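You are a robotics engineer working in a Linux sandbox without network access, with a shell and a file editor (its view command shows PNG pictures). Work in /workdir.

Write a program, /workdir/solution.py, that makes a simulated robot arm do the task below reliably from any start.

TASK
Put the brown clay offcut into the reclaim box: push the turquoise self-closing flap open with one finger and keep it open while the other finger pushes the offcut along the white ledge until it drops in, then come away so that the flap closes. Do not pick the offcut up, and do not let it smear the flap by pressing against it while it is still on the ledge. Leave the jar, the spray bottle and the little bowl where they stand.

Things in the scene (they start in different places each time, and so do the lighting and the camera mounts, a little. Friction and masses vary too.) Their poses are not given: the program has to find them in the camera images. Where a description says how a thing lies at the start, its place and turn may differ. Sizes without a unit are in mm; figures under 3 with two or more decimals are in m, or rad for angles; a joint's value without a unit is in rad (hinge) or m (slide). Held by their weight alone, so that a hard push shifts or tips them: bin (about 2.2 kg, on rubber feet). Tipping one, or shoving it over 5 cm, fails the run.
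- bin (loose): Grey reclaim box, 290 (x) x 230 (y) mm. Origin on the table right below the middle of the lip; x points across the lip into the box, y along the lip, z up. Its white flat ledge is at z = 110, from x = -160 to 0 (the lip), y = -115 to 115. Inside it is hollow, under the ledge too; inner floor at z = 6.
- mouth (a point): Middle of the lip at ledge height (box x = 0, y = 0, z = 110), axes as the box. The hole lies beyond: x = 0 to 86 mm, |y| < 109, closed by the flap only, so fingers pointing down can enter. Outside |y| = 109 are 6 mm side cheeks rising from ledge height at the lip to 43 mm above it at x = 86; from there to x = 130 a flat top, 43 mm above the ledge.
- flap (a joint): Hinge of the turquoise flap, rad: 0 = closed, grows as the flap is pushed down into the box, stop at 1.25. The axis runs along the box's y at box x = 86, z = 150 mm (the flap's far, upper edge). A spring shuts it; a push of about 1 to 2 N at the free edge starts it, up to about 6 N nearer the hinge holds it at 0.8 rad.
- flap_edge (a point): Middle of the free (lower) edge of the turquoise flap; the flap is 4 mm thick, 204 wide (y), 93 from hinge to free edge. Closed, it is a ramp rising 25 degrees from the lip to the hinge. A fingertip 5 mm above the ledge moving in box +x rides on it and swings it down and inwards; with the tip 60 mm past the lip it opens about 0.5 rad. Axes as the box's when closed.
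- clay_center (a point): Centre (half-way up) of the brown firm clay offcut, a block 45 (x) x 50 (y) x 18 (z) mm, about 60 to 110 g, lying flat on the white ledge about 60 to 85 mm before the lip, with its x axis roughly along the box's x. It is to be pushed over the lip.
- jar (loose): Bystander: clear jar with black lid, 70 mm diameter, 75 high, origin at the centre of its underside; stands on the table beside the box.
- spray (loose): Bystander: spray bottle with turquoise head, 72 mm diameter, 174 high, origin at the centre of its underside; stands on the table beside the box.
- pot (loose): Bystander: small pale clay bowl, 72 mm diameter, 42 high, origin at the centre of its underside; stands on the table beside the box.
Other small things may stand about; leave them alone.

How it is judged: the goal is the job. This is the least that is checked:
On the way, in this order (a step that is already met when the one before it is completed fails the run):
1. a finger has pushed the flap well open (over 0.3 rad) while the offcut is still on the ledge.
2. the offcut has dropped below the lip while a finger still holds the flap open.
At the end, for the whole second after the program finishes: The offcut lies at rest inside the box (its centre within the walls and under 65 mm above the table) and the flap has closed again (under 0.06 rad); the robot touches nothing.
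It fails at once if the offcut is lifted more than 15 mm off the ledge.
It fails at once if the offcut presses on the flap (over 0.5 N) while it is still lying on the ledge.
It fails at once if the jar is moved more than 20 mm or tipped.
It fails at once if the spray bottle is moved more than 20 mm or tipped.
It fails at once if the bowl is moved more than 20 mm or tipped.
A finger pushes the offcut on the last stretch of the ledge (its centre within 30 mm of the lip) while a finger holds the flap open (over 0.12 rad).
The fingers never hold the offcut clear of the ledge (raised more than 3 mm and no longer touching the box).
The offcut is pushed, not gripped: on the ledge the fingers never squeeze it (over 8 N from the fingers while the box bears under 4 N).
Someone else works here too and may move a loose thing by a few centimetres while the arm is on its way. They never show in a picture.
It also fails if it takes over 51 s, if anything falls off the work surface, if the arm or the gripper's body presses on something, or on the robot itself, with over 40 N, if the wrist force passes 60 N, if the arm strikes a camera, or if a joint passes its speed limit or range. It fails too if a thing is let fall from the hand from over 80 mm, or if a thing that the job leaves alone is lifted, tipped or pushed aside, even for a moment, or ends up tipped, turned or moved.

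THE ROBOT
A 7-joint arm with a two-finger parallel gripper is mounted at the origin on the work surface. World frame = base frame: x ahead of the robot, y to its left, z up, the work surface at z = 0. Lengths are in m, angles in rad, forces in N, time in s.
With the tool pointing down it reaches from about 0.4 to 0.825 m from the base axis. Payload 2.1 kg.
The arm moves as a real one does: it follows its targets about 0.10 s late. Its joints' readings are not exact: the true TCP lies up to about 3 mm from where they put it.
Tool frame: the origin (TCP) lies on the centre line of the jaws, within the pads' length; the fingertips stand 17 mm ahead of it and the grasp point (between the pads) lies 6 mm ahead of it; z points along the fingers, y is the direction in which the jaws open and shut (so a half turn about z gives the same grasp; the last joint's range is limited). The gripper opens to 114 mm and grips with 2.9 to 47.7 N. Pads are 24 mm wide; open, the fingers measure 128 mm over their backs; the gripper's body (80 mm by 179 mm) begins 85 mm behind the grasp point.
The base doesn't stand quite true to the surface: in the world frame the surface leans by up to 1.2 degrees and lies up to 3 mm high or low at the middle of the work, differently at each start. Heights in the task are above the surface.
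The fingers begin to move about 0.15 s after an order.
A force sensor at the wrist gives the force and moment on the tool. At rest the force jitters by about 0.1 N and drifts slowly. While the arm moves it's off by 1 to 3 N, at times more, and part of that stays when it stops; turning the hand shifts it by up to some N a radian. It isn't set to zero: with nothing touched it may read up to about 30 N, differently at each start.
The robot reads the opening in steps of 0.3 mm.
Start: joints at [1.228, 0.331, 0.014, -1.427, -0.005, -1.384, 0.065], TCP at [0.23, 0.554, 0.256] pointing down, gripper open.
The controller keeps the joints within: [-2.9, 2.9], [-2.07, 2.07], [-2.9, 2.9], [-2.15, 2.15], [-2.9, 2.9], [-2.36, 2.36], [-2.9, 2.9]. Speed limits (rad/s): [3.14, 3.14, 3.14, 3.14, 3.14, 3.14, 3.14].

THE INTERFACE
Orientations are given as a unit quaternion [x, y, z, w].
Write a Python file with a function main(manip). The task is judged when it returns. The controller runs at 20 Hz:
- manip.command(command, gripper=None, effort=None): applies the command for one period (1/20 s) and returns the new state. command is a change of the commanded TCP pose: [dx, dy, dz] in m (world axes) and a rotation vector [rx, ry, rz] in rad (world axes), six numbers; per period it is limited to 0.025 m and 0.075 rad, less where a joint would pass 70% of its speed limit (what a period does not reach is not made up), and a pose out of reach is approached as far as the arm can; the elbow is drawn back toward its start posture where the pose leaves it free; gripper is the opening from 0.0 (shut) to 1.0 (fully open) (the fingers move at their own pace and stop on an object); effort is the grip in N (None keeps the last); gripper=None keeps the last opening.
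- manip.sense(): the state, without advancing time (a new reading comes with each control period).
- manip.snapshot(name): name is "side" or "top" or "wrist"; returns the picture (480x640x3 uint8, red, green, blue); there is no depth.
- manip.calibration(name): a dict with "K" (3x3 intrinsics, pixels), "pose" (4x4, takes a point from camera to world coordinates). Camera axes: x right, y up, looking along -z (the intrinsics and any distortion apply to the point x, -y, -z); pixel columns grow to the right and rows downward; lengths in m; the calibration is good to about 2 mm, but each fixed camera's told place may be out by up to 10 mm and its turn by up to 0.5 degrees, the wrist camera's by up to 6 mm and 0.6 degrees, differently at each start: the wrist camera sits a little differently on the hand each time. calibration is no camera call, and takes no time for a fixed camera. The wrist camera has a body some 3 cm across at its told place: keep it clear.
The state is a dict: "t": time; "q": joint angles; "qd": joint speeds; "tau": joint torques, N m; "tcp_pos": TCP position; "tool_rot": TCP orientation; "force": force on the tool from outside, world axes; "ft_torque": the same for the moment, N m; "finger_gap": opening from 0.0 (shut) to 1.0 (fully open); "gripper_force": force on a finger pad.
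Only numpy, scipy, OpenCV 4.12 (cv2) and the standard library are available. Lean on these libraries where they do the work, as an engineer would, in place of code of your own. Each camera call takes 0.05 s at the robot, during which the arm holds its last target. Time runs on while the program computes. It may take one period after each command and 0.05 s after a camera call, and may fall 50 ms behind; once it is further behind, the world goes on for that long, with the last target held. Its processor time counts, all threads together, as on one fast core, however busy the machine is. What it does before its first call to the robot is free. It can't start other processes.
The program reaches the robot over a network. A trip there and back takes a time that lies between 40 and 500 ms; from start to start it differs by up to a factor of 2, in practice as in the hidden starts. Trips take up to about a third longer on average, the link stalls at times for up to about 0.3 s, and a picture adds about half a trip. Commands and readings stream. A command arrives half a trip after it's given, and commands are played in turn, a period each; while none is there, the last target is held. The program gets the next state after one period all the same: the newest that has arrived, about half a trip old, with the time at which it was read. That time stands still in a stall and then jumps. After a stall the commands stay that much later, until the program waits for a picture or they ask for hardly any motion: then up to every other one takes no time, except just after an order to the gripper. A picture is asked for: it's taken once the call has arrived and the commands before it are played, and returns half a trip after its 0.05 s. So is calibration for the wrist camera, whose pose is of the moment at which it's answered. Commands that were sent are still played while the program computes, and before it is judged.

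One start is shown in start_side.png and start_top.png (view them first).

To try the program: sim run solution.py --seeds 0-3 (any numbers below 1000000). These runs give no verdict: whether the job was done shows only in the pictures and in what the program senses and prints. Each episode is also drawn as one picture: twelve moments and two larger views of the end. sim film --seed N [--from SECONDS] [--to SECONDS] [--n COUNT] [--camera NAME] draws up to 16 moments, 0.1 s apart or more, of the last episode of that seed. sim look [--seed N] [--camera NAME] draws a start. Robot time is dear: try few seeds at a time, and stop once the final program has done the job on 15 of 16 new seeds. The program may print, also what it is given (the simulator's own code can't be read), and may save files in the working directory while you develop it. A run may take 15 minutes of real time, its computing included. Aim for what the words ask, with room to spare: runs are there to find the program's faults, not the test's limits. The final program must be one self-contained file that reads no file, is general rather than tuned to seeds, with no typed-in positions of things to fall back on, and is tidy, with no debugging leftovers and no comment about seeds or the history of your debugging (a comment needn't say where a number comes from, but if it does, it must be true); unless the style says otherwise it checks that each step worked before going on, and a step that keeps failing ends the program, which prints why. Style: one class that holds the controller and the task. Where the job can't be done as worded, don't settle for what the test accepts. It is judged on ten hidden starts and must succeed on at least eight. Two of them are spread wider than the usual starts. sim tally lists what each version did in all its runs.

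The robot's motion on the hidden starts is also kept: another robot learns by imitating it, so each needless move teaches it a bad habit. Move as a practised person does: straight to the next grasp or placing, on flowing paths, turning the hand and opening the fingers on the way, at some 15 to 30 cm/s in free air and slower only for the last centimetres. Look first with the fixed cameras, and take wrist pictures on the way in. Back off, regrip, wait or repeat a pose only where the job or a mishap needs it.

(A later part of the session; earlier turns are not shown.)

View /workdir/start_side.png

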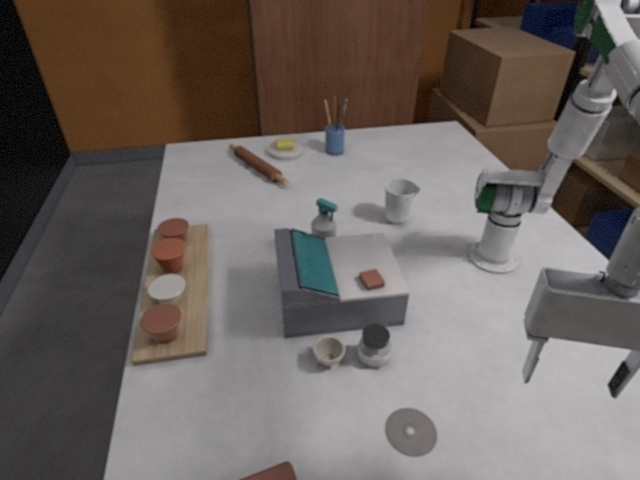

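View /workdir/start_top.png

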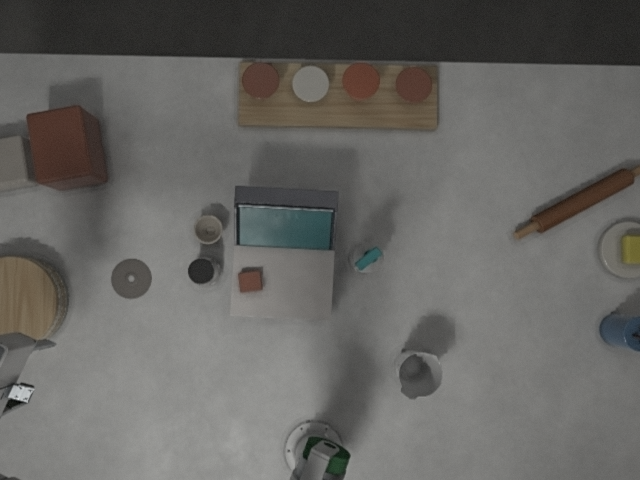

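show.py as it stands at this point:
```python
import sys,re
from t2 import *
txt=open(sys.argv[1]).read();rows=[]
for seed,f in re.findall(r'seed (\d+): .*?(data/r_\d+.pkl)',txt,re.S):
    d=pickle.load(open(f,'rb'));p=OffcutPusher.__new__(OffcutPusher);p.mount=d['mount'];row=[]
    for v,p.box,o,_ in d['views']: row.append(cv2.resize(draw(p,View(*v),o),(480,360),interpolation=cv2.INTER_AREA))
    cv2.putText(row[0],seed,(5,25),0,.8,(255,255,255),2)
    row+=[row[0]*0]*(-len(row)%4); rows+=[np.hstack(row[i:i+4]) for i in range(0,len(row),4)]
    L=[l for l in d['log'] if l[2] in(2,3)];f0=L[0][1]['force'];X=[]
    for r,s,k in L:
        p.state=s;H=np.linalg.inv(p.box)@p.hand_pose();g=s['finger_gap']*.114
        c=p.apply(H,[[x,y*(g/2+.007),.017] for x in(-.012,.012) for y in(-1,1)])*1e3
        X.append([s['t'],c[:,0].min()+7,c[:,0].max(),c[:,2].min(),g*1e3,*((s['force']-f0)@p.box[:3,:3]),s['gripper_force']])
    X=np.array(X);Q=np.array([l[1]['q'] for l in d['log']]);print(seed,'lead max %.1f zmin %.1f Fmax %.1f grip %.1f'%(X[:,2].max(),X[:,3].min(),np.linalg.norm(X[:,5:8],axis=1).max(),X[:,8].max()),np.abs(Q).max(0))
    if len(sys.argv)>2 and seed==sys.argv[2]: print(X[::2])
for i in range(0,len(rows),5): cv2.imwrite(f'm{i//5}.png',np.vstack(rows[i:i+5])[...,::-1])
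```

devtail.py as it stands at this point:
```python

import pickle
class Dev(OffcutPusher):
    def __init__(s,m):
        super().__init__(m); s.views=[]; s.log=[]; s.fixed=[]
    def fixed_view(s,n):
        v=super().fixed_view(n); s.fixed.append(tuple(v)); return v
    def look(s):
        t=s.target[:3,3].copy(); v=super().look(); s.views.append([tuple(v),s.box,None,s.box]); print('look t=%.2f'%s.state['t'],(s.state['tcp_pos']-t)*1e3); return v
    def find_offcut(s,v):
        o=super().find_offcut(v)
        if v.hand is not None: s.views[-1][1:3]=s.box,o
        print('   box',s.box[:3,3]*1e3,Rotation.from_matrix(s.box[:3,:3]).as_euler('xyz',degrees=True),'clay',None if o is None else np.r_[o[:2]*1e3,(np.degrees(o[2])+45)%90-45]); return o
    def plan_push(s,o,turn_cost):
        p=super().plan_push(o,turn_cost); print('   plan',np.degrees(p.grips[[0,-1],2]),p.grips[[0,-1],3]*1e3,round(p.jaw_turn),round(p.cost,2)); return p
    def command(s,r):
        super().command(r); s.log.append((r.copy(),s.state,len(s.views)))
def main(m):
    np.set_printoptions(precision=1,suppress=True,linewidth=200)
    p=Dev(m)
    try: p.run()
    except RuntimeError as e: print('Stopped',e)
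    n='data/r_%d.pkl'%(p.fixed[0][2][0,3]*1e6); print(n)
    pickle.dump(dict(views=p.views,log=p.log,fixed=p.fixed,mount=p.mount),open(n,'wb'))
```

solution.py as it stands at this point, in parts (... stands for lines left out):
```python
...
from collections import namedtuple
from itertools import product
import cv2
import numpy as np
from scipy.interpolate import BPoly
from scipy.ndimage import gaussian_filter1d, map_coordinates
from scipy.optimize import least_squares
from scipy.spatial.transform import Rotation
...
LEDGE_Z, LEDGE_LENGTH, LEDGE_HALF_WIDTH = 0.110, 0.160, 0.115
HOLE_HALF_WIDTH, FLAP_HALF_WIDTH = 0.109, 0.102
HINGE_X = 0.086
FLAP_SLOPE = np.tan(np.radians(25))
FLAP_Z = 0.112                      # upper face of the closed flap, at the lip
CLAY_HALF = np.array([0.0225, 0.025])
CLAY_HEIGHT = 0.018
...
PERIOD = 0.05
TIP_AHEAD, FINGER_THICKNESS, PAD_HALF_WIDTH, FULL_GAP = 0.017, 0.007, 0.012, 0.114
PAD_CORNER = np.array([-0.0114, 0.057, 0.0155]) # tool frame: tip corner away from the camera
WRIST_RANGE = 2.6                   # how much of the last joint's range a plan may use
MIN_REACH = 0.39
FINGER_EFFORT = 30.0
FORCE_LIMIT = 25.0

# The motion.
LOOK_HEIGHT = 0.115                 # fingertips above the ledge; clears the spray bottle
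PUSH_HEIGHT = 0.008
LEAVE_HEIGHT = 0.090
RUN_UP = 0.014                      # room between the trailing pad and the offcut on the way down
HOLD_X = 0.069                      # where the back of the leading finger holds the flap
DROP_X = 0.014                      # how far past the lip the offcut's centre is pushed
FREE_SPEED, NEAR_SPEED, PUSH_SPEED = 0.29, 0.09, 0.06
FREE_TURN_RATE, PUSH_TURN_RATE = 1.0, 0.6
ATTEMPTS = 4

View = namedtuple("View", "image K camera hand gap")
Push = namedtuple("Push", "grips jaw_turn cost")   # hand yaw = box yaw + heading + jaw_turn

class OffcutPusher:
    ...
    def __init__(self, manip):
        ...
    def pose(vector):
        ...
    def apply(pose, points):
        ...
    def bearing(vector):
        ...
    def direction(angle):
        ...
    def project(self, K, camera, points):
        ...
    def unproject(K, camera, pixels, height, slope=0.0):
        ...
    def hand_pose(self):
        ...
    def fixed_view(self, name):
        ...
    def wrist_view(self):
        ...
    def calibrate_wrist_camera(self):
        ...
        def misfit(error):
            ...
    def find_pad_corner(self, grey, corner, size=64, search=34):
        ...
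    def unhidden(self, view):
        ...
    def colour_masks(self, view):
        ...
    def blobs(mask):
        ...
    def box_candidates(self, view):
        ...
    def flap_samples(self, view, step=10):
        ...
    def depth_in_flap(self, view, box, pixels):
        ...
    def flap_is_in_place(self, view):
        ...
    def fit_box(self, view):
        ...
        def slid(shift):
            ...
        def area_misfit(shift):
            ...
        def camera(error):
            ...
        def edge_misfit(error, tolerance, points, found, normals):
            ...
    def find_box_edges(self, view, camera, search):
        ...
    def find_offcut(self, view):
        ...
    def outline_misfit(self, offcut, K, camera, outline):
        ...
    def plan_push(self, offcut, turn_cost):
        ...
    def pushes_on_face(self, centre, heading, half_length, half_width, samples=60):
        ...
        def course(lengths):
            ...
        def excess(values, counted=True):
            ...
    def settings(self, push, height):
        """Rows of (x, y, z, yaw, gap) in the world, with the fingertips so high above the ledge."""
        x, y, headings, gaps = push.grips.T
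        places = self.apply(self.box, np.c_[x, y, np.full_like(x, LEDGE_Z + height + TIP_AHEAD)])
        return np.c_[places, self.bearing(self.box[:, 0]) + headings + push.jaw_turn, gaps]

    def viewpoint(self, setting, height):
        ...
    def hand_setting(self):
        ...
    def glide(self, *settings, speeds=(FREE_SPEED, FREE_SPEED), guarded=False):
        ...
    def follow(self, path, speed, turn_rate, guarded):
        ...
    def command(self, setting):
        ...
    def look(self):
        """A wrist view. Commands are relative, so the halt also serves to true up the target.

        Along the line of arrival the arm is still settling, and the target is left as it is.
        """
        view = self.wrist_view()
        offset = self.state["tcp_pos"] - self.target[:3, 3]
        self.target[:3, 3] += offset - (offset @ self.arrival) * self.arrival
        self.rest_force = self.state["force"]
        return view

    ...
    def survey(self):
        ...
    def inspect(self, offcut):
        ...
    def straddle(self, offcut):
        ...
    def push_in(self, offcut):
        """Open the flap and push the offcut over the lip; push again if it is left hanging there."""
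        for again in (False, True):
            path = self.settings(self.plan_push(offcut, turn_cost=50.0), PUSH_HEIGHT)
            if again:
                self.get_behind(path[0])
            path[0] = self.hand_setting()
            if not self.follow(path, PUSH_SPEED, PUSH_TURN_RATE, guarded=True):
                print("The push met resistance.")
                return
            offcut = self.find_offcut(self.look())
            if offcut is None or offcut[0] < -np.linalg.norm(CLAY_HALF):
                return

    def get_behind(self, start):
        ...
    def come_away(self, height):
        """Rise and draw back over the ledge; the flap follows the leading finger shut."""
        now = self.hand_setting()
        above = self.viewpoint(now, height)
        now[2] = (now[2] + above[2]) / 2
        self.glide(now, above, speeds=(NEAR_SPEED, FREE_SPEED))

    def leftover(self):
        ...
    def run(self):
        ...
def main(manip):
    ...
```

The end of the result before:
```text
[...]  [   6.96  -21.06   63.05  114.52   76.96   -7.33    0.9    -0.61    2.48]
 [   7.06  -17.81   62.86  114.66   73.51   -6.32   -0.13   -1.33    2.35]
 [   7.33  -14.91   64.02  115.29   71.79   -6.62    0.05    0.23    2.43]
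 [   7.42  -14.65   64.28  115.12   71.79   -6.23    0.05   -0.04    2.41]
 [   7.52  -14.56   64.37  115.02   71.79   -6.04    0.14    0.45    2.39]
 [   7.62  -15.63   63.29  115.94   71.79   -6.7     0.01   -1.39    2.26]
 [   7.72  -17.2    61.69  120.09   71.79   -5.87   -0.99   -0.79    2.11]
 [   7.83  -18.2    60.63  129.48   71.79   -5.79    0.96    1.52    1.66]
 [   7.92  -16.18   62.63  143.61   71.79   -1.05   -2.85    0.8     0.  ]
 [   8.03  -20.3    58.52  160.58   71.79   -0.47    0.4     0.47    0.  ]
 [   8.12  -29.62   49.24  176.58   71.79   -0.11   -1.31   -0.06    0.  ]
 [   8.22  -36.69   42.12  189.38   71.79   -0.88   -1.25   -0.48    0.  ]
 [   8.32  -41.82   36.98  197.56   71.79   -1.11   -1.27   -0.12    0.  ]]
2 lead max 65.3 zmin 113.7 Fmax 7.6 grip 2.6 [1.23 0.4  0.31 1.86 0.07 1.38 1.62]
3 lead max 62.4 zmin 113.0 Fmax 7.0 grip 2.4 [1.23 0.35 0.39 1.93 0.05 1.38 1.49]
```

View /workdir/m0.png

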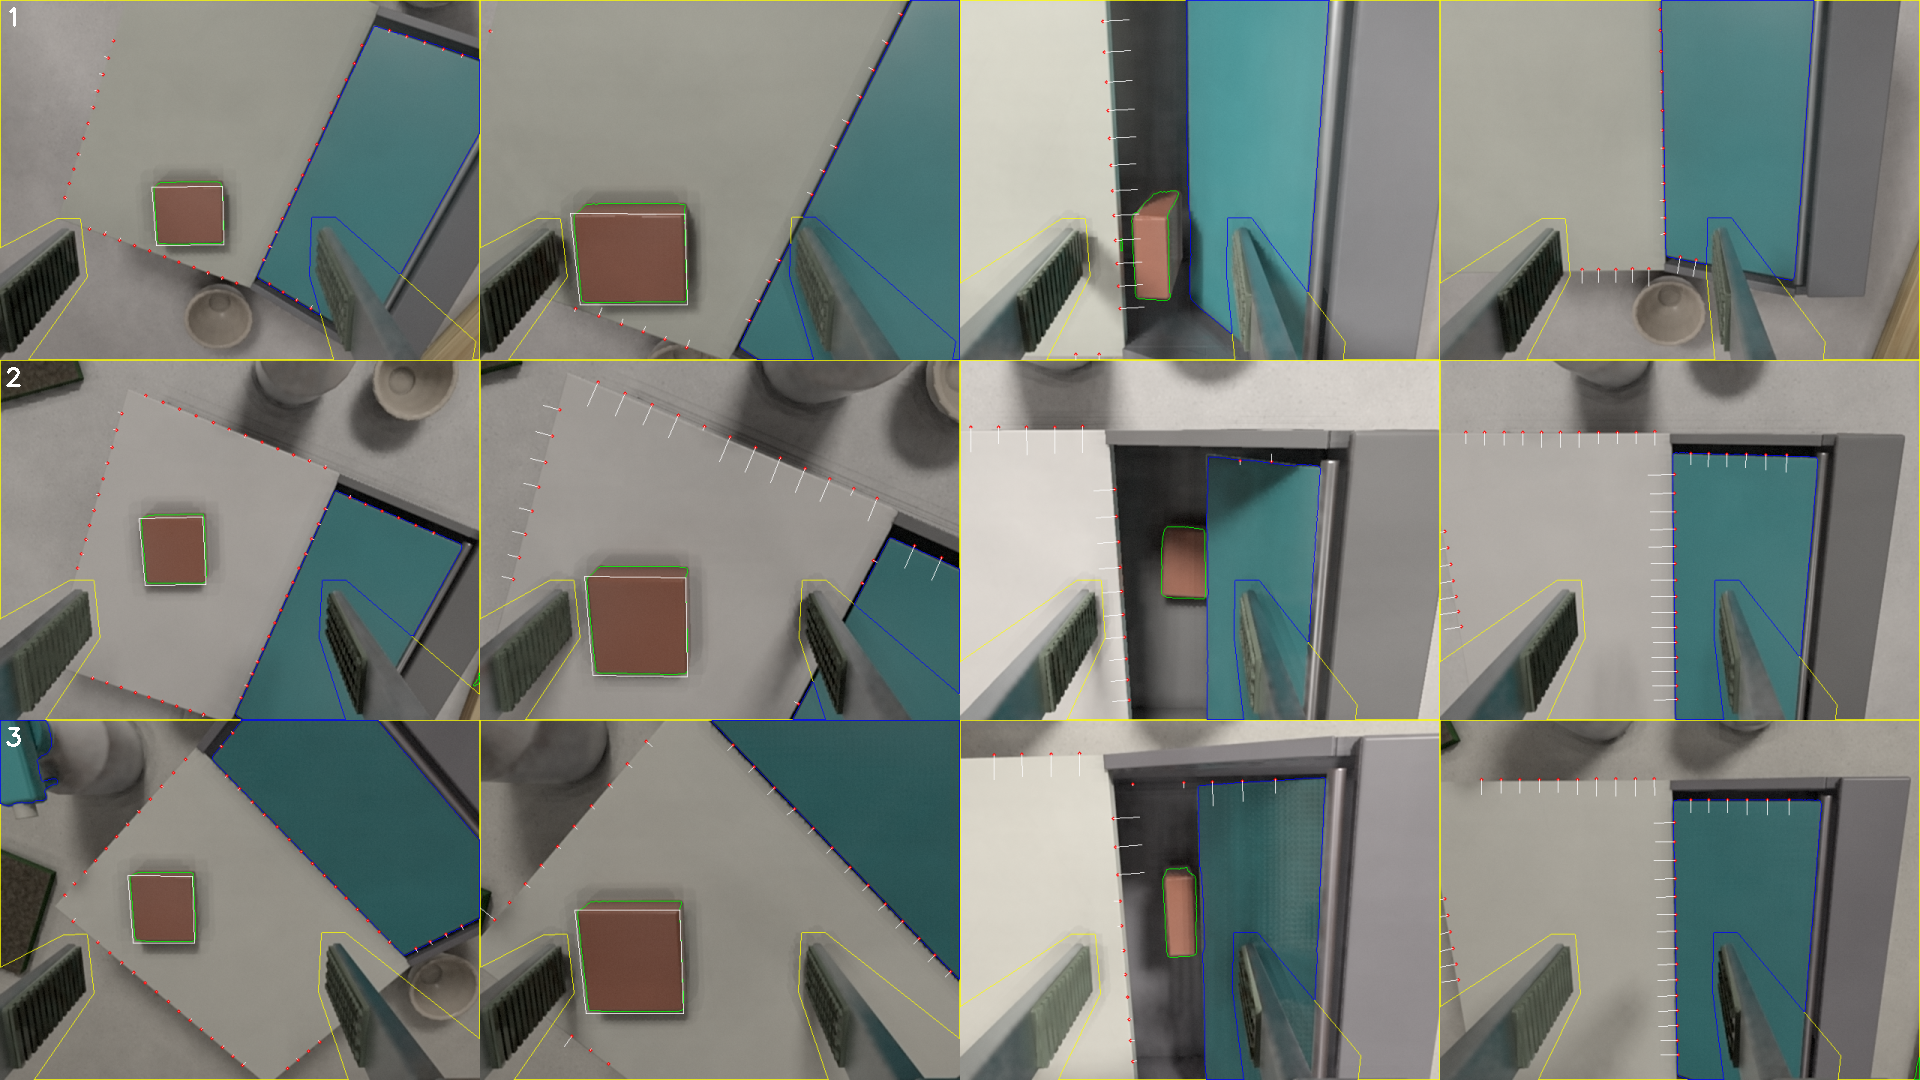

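```bash
cd /workdir; python3 - <<'E'
s=open('solution.py').read()
def rep(a,b):
    global s
    assert s.count(a)==1,a
    s=s.replace(a,b)
rep("HOLD_X = 0.069","HOLD_X = 0.071")
rep("DROP_X = 0.014                      # how far past the lip the offcut's centre is pushed\n","""DROP_X = 0.019                      # how far past the lip the offcut's centre is aimed
SAG = 0.0025                        # how far the hand dips under the load of the open flap
""")
rep('''        places = self.apply(self.box, np.c_[x, y, np.full_like(x, LEDGE_Z + height + TIP_AHEAD)])
''','''        flap_load = np.clip((x + (gaps / 2 + FINGER_THICKNESS) * np.cos(headings)) / HOLD_X, 0, 1) ** 2
        places = self.apply(self.box, np.c_[x, y, LEDGE_Z + height + TIP_AHEAD + SAG * flap_load])
''')
rep('''        """A wrist view. Commands are relative, so the halt also serves to true up the target.

        Along the line of arrival the arm is still settling, and the target is left as it is.
''','''        """A wrist view with the hand unloaded, which also trues up the target and the force zero.

        Commands are relative, so the target is known only from where the arm comes to rest.
        Along the line of arrival the arm is still settling, and the target is left as it is.
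''')
rep("offcut = self.find_offcut(self.look())","offcut = self.find_offcut(self.wrist_view())")
rep('''        now = self.hand_setting()
        above = self.viewpoint(now, height)
        now[2] = (now[2] + above[2]) / 2
        self.glide(now, above, speeds=(NEAR_SPEED, FREE_SPEED))
''','''        self.glide(self.viewpoint(self.hand_setting(), height), speeds=(NEAR_SPEED, FREE_SPEED))
''')
open('solution.py','w').write(s)
s=open('devtail.py').read()
rep("    def look(s):\n","    def wrist_view(s):\n        if not s.log: return super().wrist_view()\n")
rep("super().look()","super().wrist_view()")
open('devtail.py','w').write(s)
E
cat solution.py devtail.py > dev.py; sim run dev.py --seeds 44-49 | tee o.txt; python3 show.py o.txt 46
```

View /workdir/m0.png

```text
seed 44: ran (11.36 s, 0.05 s of it while the program computed)
  peaks (forces smoothed over 0.04 s; joint_speed as a share of its limit): {'wrist_N': 6.62, 'joint_speed': 0.22}
  printed:
       box [ 564.4 -117.8    0. ] [ 0.   0.  13.7] clay [-97.3 -55.6  43.6]
       plan [43.6  0. ] [114.   68.1] -3 0.96
    look t=4.03 [0.1 0.4 4.3]
       box [ 559.6 -117.2    1.4] [-0.6  0.1 13.9] clay [-97.8 -55.   44.4]
       plan [44.4  0. ] [114.   68.9] -3 0.64
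    look t=5.61 [ 0.1  0.2 -0.9]
       box [ 559.6 -117.2    1.4] [-0.6  0.1 13.9] clay [-98.6 -55.2  44. ]
       plan [44.  0.] [114.   69.5] -3 0.91
    look t=8.69 [-7.4 -1.9 -0.7]
       box [ 559.6 -117.2    1.4] [-0.6  0.1 13.9] clay None
    look t=10.03 [ 0.5 -0.2  0.1]
       box [ 559.6 -117.2    1.4] [-0.6  0.1 13.9] clay None
    Done: the offcut has gone over the lip and the flap is shut.
    data/r_441390.pkl
seed 45: ran (10.54 s)
  peaks (forces smoothed over 0.04 s; joint_speed as a share of its limit): {'wrist_N': 7.61, 'joint_speed': 0.4}
  printed:
       box [564.9 -33.5   0. ] [0.  0.  9.1] clay [-79.  -58.2  40.9]
       plan [40.9  0. ] [114.   68.8] 0 0.82
    look t=3.67 [ 2.6 -3.1  3. ]
       box [558.7 -23.8   3.2] [ 0.1 -0.3  9.3] clay [-78.  -58.7  40.9]
       plan [40.9  0. ] [114.   69.8] 0 0.57
    look t=5.12 [ 2.1 -3.1 -0.4]
       box [558.7 -23.8   3.2] [ 0.1 -0.3  9.3] clay [-79.4 -58.7  40.6]
       plan [40.6  0. ] [114.   69.1] 0 0.77
    look t=7.89 [-6.4  5.9 -2.5]
       box [558.7 -23.8   3.2] [ 0.1 -0.3  9.3] clay None
    look t=9.21 [-0.2 -0.  -0.5]
       box [558.7 -23.8   3.2] [ 0.1 -0.3  9.3] clay None
    Done: the offcut has gone over the lip and the flap is shut.
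    data/r_442954.pkl
seed 46: ran (10.84 s, 0.07 s of it while the program computed)
  peaks (forces smoothed over 0.04 s; joint_speed as a share of its limit): {'wrist_N': 6.9, 'joint_speed': 0.25}
  printed:
       box [518.3 -55.    0. ] [0.  0.  3.8] clay [-64.8  70.6  23.2]
       plan [-66.8 -28.6] [114.   72.3] 0 1.42
    look t=3.36 [ 1.4 -1.   0.1]
       box [521.4 -63.2  -0.4] [-0.5 -0.   4. ] clay [-67.1  86.2  25.7]
       plan [-64.3 -20.1] [114.   69.1] 0 3.72
    look t=4.94 [ 1.3 -1.8  0.1]
       box [521.4 -63.2  -0.4] [-0.5 -0.   4. ] clay [-68.9  83.   25.2]
       plan [-64.8   0. ] [114.   68.5] 0 3.15
    look t=8.14 [ -5.5 -10.6   0.1]
       box [521.4 -63.2  -0.4] [-0.5 -0.   4. ] clay None
    look t=9.48 [-0.4  0.2 -0.2]
       box [521.4 -63.2  -0.4] [-0.5 -0.   4. ] clay None
    Done: the offcut has gone over the lip and the flap is shut.
    data/r_440360.pkl
seed 47: ran (9.67 s)
  peaks (forces smoothed over 0.04 s; joint_speed as a share of its limit): {'wrist_N': 7.55, 'joint_speed': 0.31}
  printed:
       box [501.4 124.5   0. ] [  0.    0.  -11.3] clay [-98.9  71.9  19.2]
       plan [19.2 -2.9] [90.  65.1] 0 0.96
    look t=2.54 [ 1.3 -1.5  3. ]
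       box [495.9 118.2  -1.9] [ -0.1  -0.1 -10.5] clay [-98.2  71.4  20.7]
       plan [20.7 -2.9] [90.  66.5] 0 0.75
    look t=4.05 [ 2.6 -2.6  0. ]
       box [495.9 118.2  -1.9] [ -0.1  -0.1 -10.5] clay [-98.3  68.5  20.4]
       plan [20.4 -2.9] [90.  66.7] 0 0.65
    look t=6.97 [-3.5  0.9 -2.1]
       box [495.9 118.2  -1.9] [ -0.1  -0.1 -10.5] clay None
    look t=8.33 [-0.2  0.7 -0.3]
       box [495.9 118.2  -1.9] [ -0.1  -0.1 -10.5] clay None
    Done: the offcut has gone over the lip and the flap is shut.
    data/r_464665.pkl
seed 48: ran (10.87 s)
  peaks (forces smoothed over 0.04 s; joint_speed as a share of its limit): {'wrist_N': 7.64, 'joint_speed': 0.39}
  printed:
       box [562.1 -14.9   0. ] [0.  0.  5.3] clay [-82.1 -15.6  32.3]
       plan [32.3  0. ] [114.   69.5] 0 0.66
    look t=3.45 [ 1.5 -0.5  2.3]
       box [557.9  -6.9  -0.7] [-0.4 -0.3  6.1] clay [-82.3 -15.   33.1]
       plan [33.1  0. ] [114.   69.8] 0 0.49
    look t=5.12 [ 1.6 -0.8 -0.3]
       box [557.9  -6.9  -0.7] [-0.4 -0.3  6.1] clay [-83.4 -14.9  32.5]
       plan [32.5  0. ] [114.   68.8] 0 0.93
    look t=8.07 [-5.1  2.  -2.9]
       box [557.9  -6.9  -0.7] [-0.4 -0.3  6.1] clay None
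    look t=9.52 [-0.4  0.  -0.5]
       box [557.9  -6.9  -0.7] [-0.4 -0.3  6.1] clay None
    Done: the offcut has gone over the lip and the flap is shut.
    data/r_446759.pkl
seed 49: ran (11.02 s)
  peaks (forces smoothed over 0.04 s; joint_speed as a share of its limit): {'wrist_N': 7.16, 'joint_speed': 0.36}
  printed:
       box [500.7 -90.8   0. ] [0.  0.  3.1] clay [-121.5  -75.2    5.7]
       plan [5.7 2.9] [114.   65.7] 0 0.2
    look t=3.70 [ 0.4 -3.2  2.6]
       box [504.2 -89.8  -0.1] [ 0.4 -0.3  3.7] clay [-121.6  -75.8    6.7]
       plan [6.7 2.9] [114.   65.9] 0 0.13
    look t=5.22 [ 2.4 -2.  -0.1]
       box [504.2 -89.8  -0.1] [ 0.4 -0.3  3.7] clay [-122.7  -74.7    6.1]
       plan [6.1 2.9] [114.  67.] 0 0.54
    look t=8.38 [-1.9 -1.4 -0.9]
       box [504.2 -89.8  -0.1] [ 0.4 -0.3  3.7] clay None
    look t=9.68 [-0.1 -0.6 -0.1]
       box [504.2 -89.8  -0.1] [ 0.4 -0.3  3.7] clay None
    Done: the offcut has gone over the lip and the flap is shut.
    data/r_439364.pkl
seed 44 drawn, picture: /workdir/pics/film_15_44.png
seed 45 drawn, picture: /workdir/pics/film_15_45.png
seed 46 drawn, picture: /workdir/pics/film_15_46.png
seed 47 drawn, picture: /workdir/pics/film_15_47.png
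seed 48 drawn, picture: /workdir/pics/film_15_48.png
seed 49 drawn, picture: /workdir/pics/film_15_49.png
6 run
44 lead max 63.8 zmin 116.4 Fmax 8.2 grip 2.6 [1.23 0.45 0.52 1.84 0.14 1.38 1.12]
45 lead max 66.0 zmin 116.0 Fmax 7.2 grip 2.7 [1.23 0.42 0.4  1.81 0.09 1.38 2.61]
46 lead max 64.9 zmin 116.2 Fmax 9.2 grip 2.6 [1.23 0.33 0.46 1.92 0.06 1.38 1.64]
[[  4.99 -94.17 -24.16 117.89 114.     0.     0.     0.     0.  ]
 [  5.09 -94.2  -24.2  117.86 114.     0.01   0.15  -0.22   0.  ]
 [  5.19 -94.2  -24.21 117.68 114.    -0.06   0.29  -0.36   0.  ]
 [  5.29 -94.03 -24.2  117.55 114.     0.37   0.45  -0.05   0.  ]
 [  5.39 -94.13 -24.34 117.33 114.     0.15   1.49   0.23   0.  ]
 [  5.49 -94.59 -24.48 116.6  114.    -0.09  -0.19  -0.55   0.  ]
 [  5.59 -93.38 -21.85 116.88 114.     0.65   0.26   0.33   0.  ]
 [  5.69 -92.61 -16.99 116.79 114.    -1.07   0.    -0.04   0.08]
 [  5.79 -91.29 -10.28 116.73 114.     0.01   0.28   0.1    0.09]
 [  5.89 -89.59  -2.8  116.69 114.    -0.78  -1.24  -0.99   0.09]
 [  5.99 -87.65   4.7  116.63 114.    -1.89   0.38  -0.27   0.1 ]
 [  6.09 -86.02  10.42 116.25 114.    -1.92   0.84  -0.44   0.82]
 [  6.19 -83.45  17.51 116.24 114.    -2.3   -0.43   0.32   0.91]
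 [  6.29 -80.57  24.53 116.22 114.    -2.15  -0.61   0.02   1.  ]
 [  6.39 -77.44  31.39 116.25 114.    -4.38  -1.82   0.11   1.15]
 [  6.5  -73.8   38.62 116.31 114.    -4.4   -1.71  -0.98   1.35]
 [  6.58 -71.16  43.44 116.36 114.    -3.9   -1.16  -1.48   1.51]
 [  6.67 -67.73  49.36 116.41 114.    -4.87  -0.47  -0.95   1.74]
 [  6.67 -67.73  49.36 116.41 114.    -4.87  -0.47  -0.95   1.74]
 [  6.67 -67.73  49.36 116.41 114.    -4.87  -0.47  -0.95   1.74]
 [  6.99 -60.27  57.25 116.92 110.84  -6.47  -1.53  -0.75   2.06]
 [  7.09 -59.28  58.72 117.14 110.84  -6.67  -2.04  -0.17   2.23]
 [  7.2  -55.26  61.87 117.67 108.83  -6.36  -3.83   0.11   2.42]
 [  7.29 -50.36  63.28 118.34 104.53  -7.55  -4.48   1.62   2.55]
 [  7.39 -44.54  64.04 118.94  99.07  -6.22  -4.34   1.53   2.6 ]
 [  7.49 -38.45  64.25 119.29  93.33  -6.69  -4.21   2.61   2.63]
 [  7.6  -31.93  64.39 119.5   87.58  -5.74  -4.57   1.     2.59]
 [  7.69 -26.59  64.5  119.6   82.99  -6.88  -5.72   2.29   2.62]
 [  8.23 -11.11  64.89 120.12  68.63  -5.73  -4.64   2.74   2.55]
 [  8.33 -11.11  64.89 120.12  68.63  -5.73  -4.8    2.66   2.55]
 [  8.43 -11.13  64.86 120.13  68.63  -5.52  -4.7    2.97   2.53]
 [  8.53 -11.51  64.48 120.37  68.63  -5.19  -4.63   3.17   2.42]
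 [  8.64 -14.38  61.6  123.16  68.63  -6.44  -4.35   0.37   2.18]
 [  8.72 -16.9   59.05 128.39  68.63  -6.13  -1.76   0.22   1.86]
 [  8.84 -19.58  56.29 141.39  68.63  -3.68  -2.93   0.51   0.  ]
 [  8.94 -20.99  54.7  155.74  68.63  -1.26   1.26  -0.91   0.  ]
 [  9.03 -28.32  47.54 170.27  68.63  -1.7    0.28  -0.68   0.  ]
 [  9.13 -35.91  39.81 184.18  68.63  -1.61  -0.83  -0.21   0.  ]
 [  9.23 -41.42  34.26 193.59  68.63  -2.07  -0.89  -0.97   0.  ]]
47 lead max 67.5 zmin 116.1 Fmax 9.2 grip 2.9 [1.23 0.37 0.21 1.91 0.06 1.38 1.23]
48 lead max 66.3 zmin 116.0 Fmax 7.9 grip 2.9 [1.23 0.41 0.37 1.85 0.09 1.38 2.27]
49 lead max 69.1 zmin 116.2 Fmax 7.7 grip 2.8 [1.23 0.36 0.61 1.93 0.09 1.38 2.14]
```

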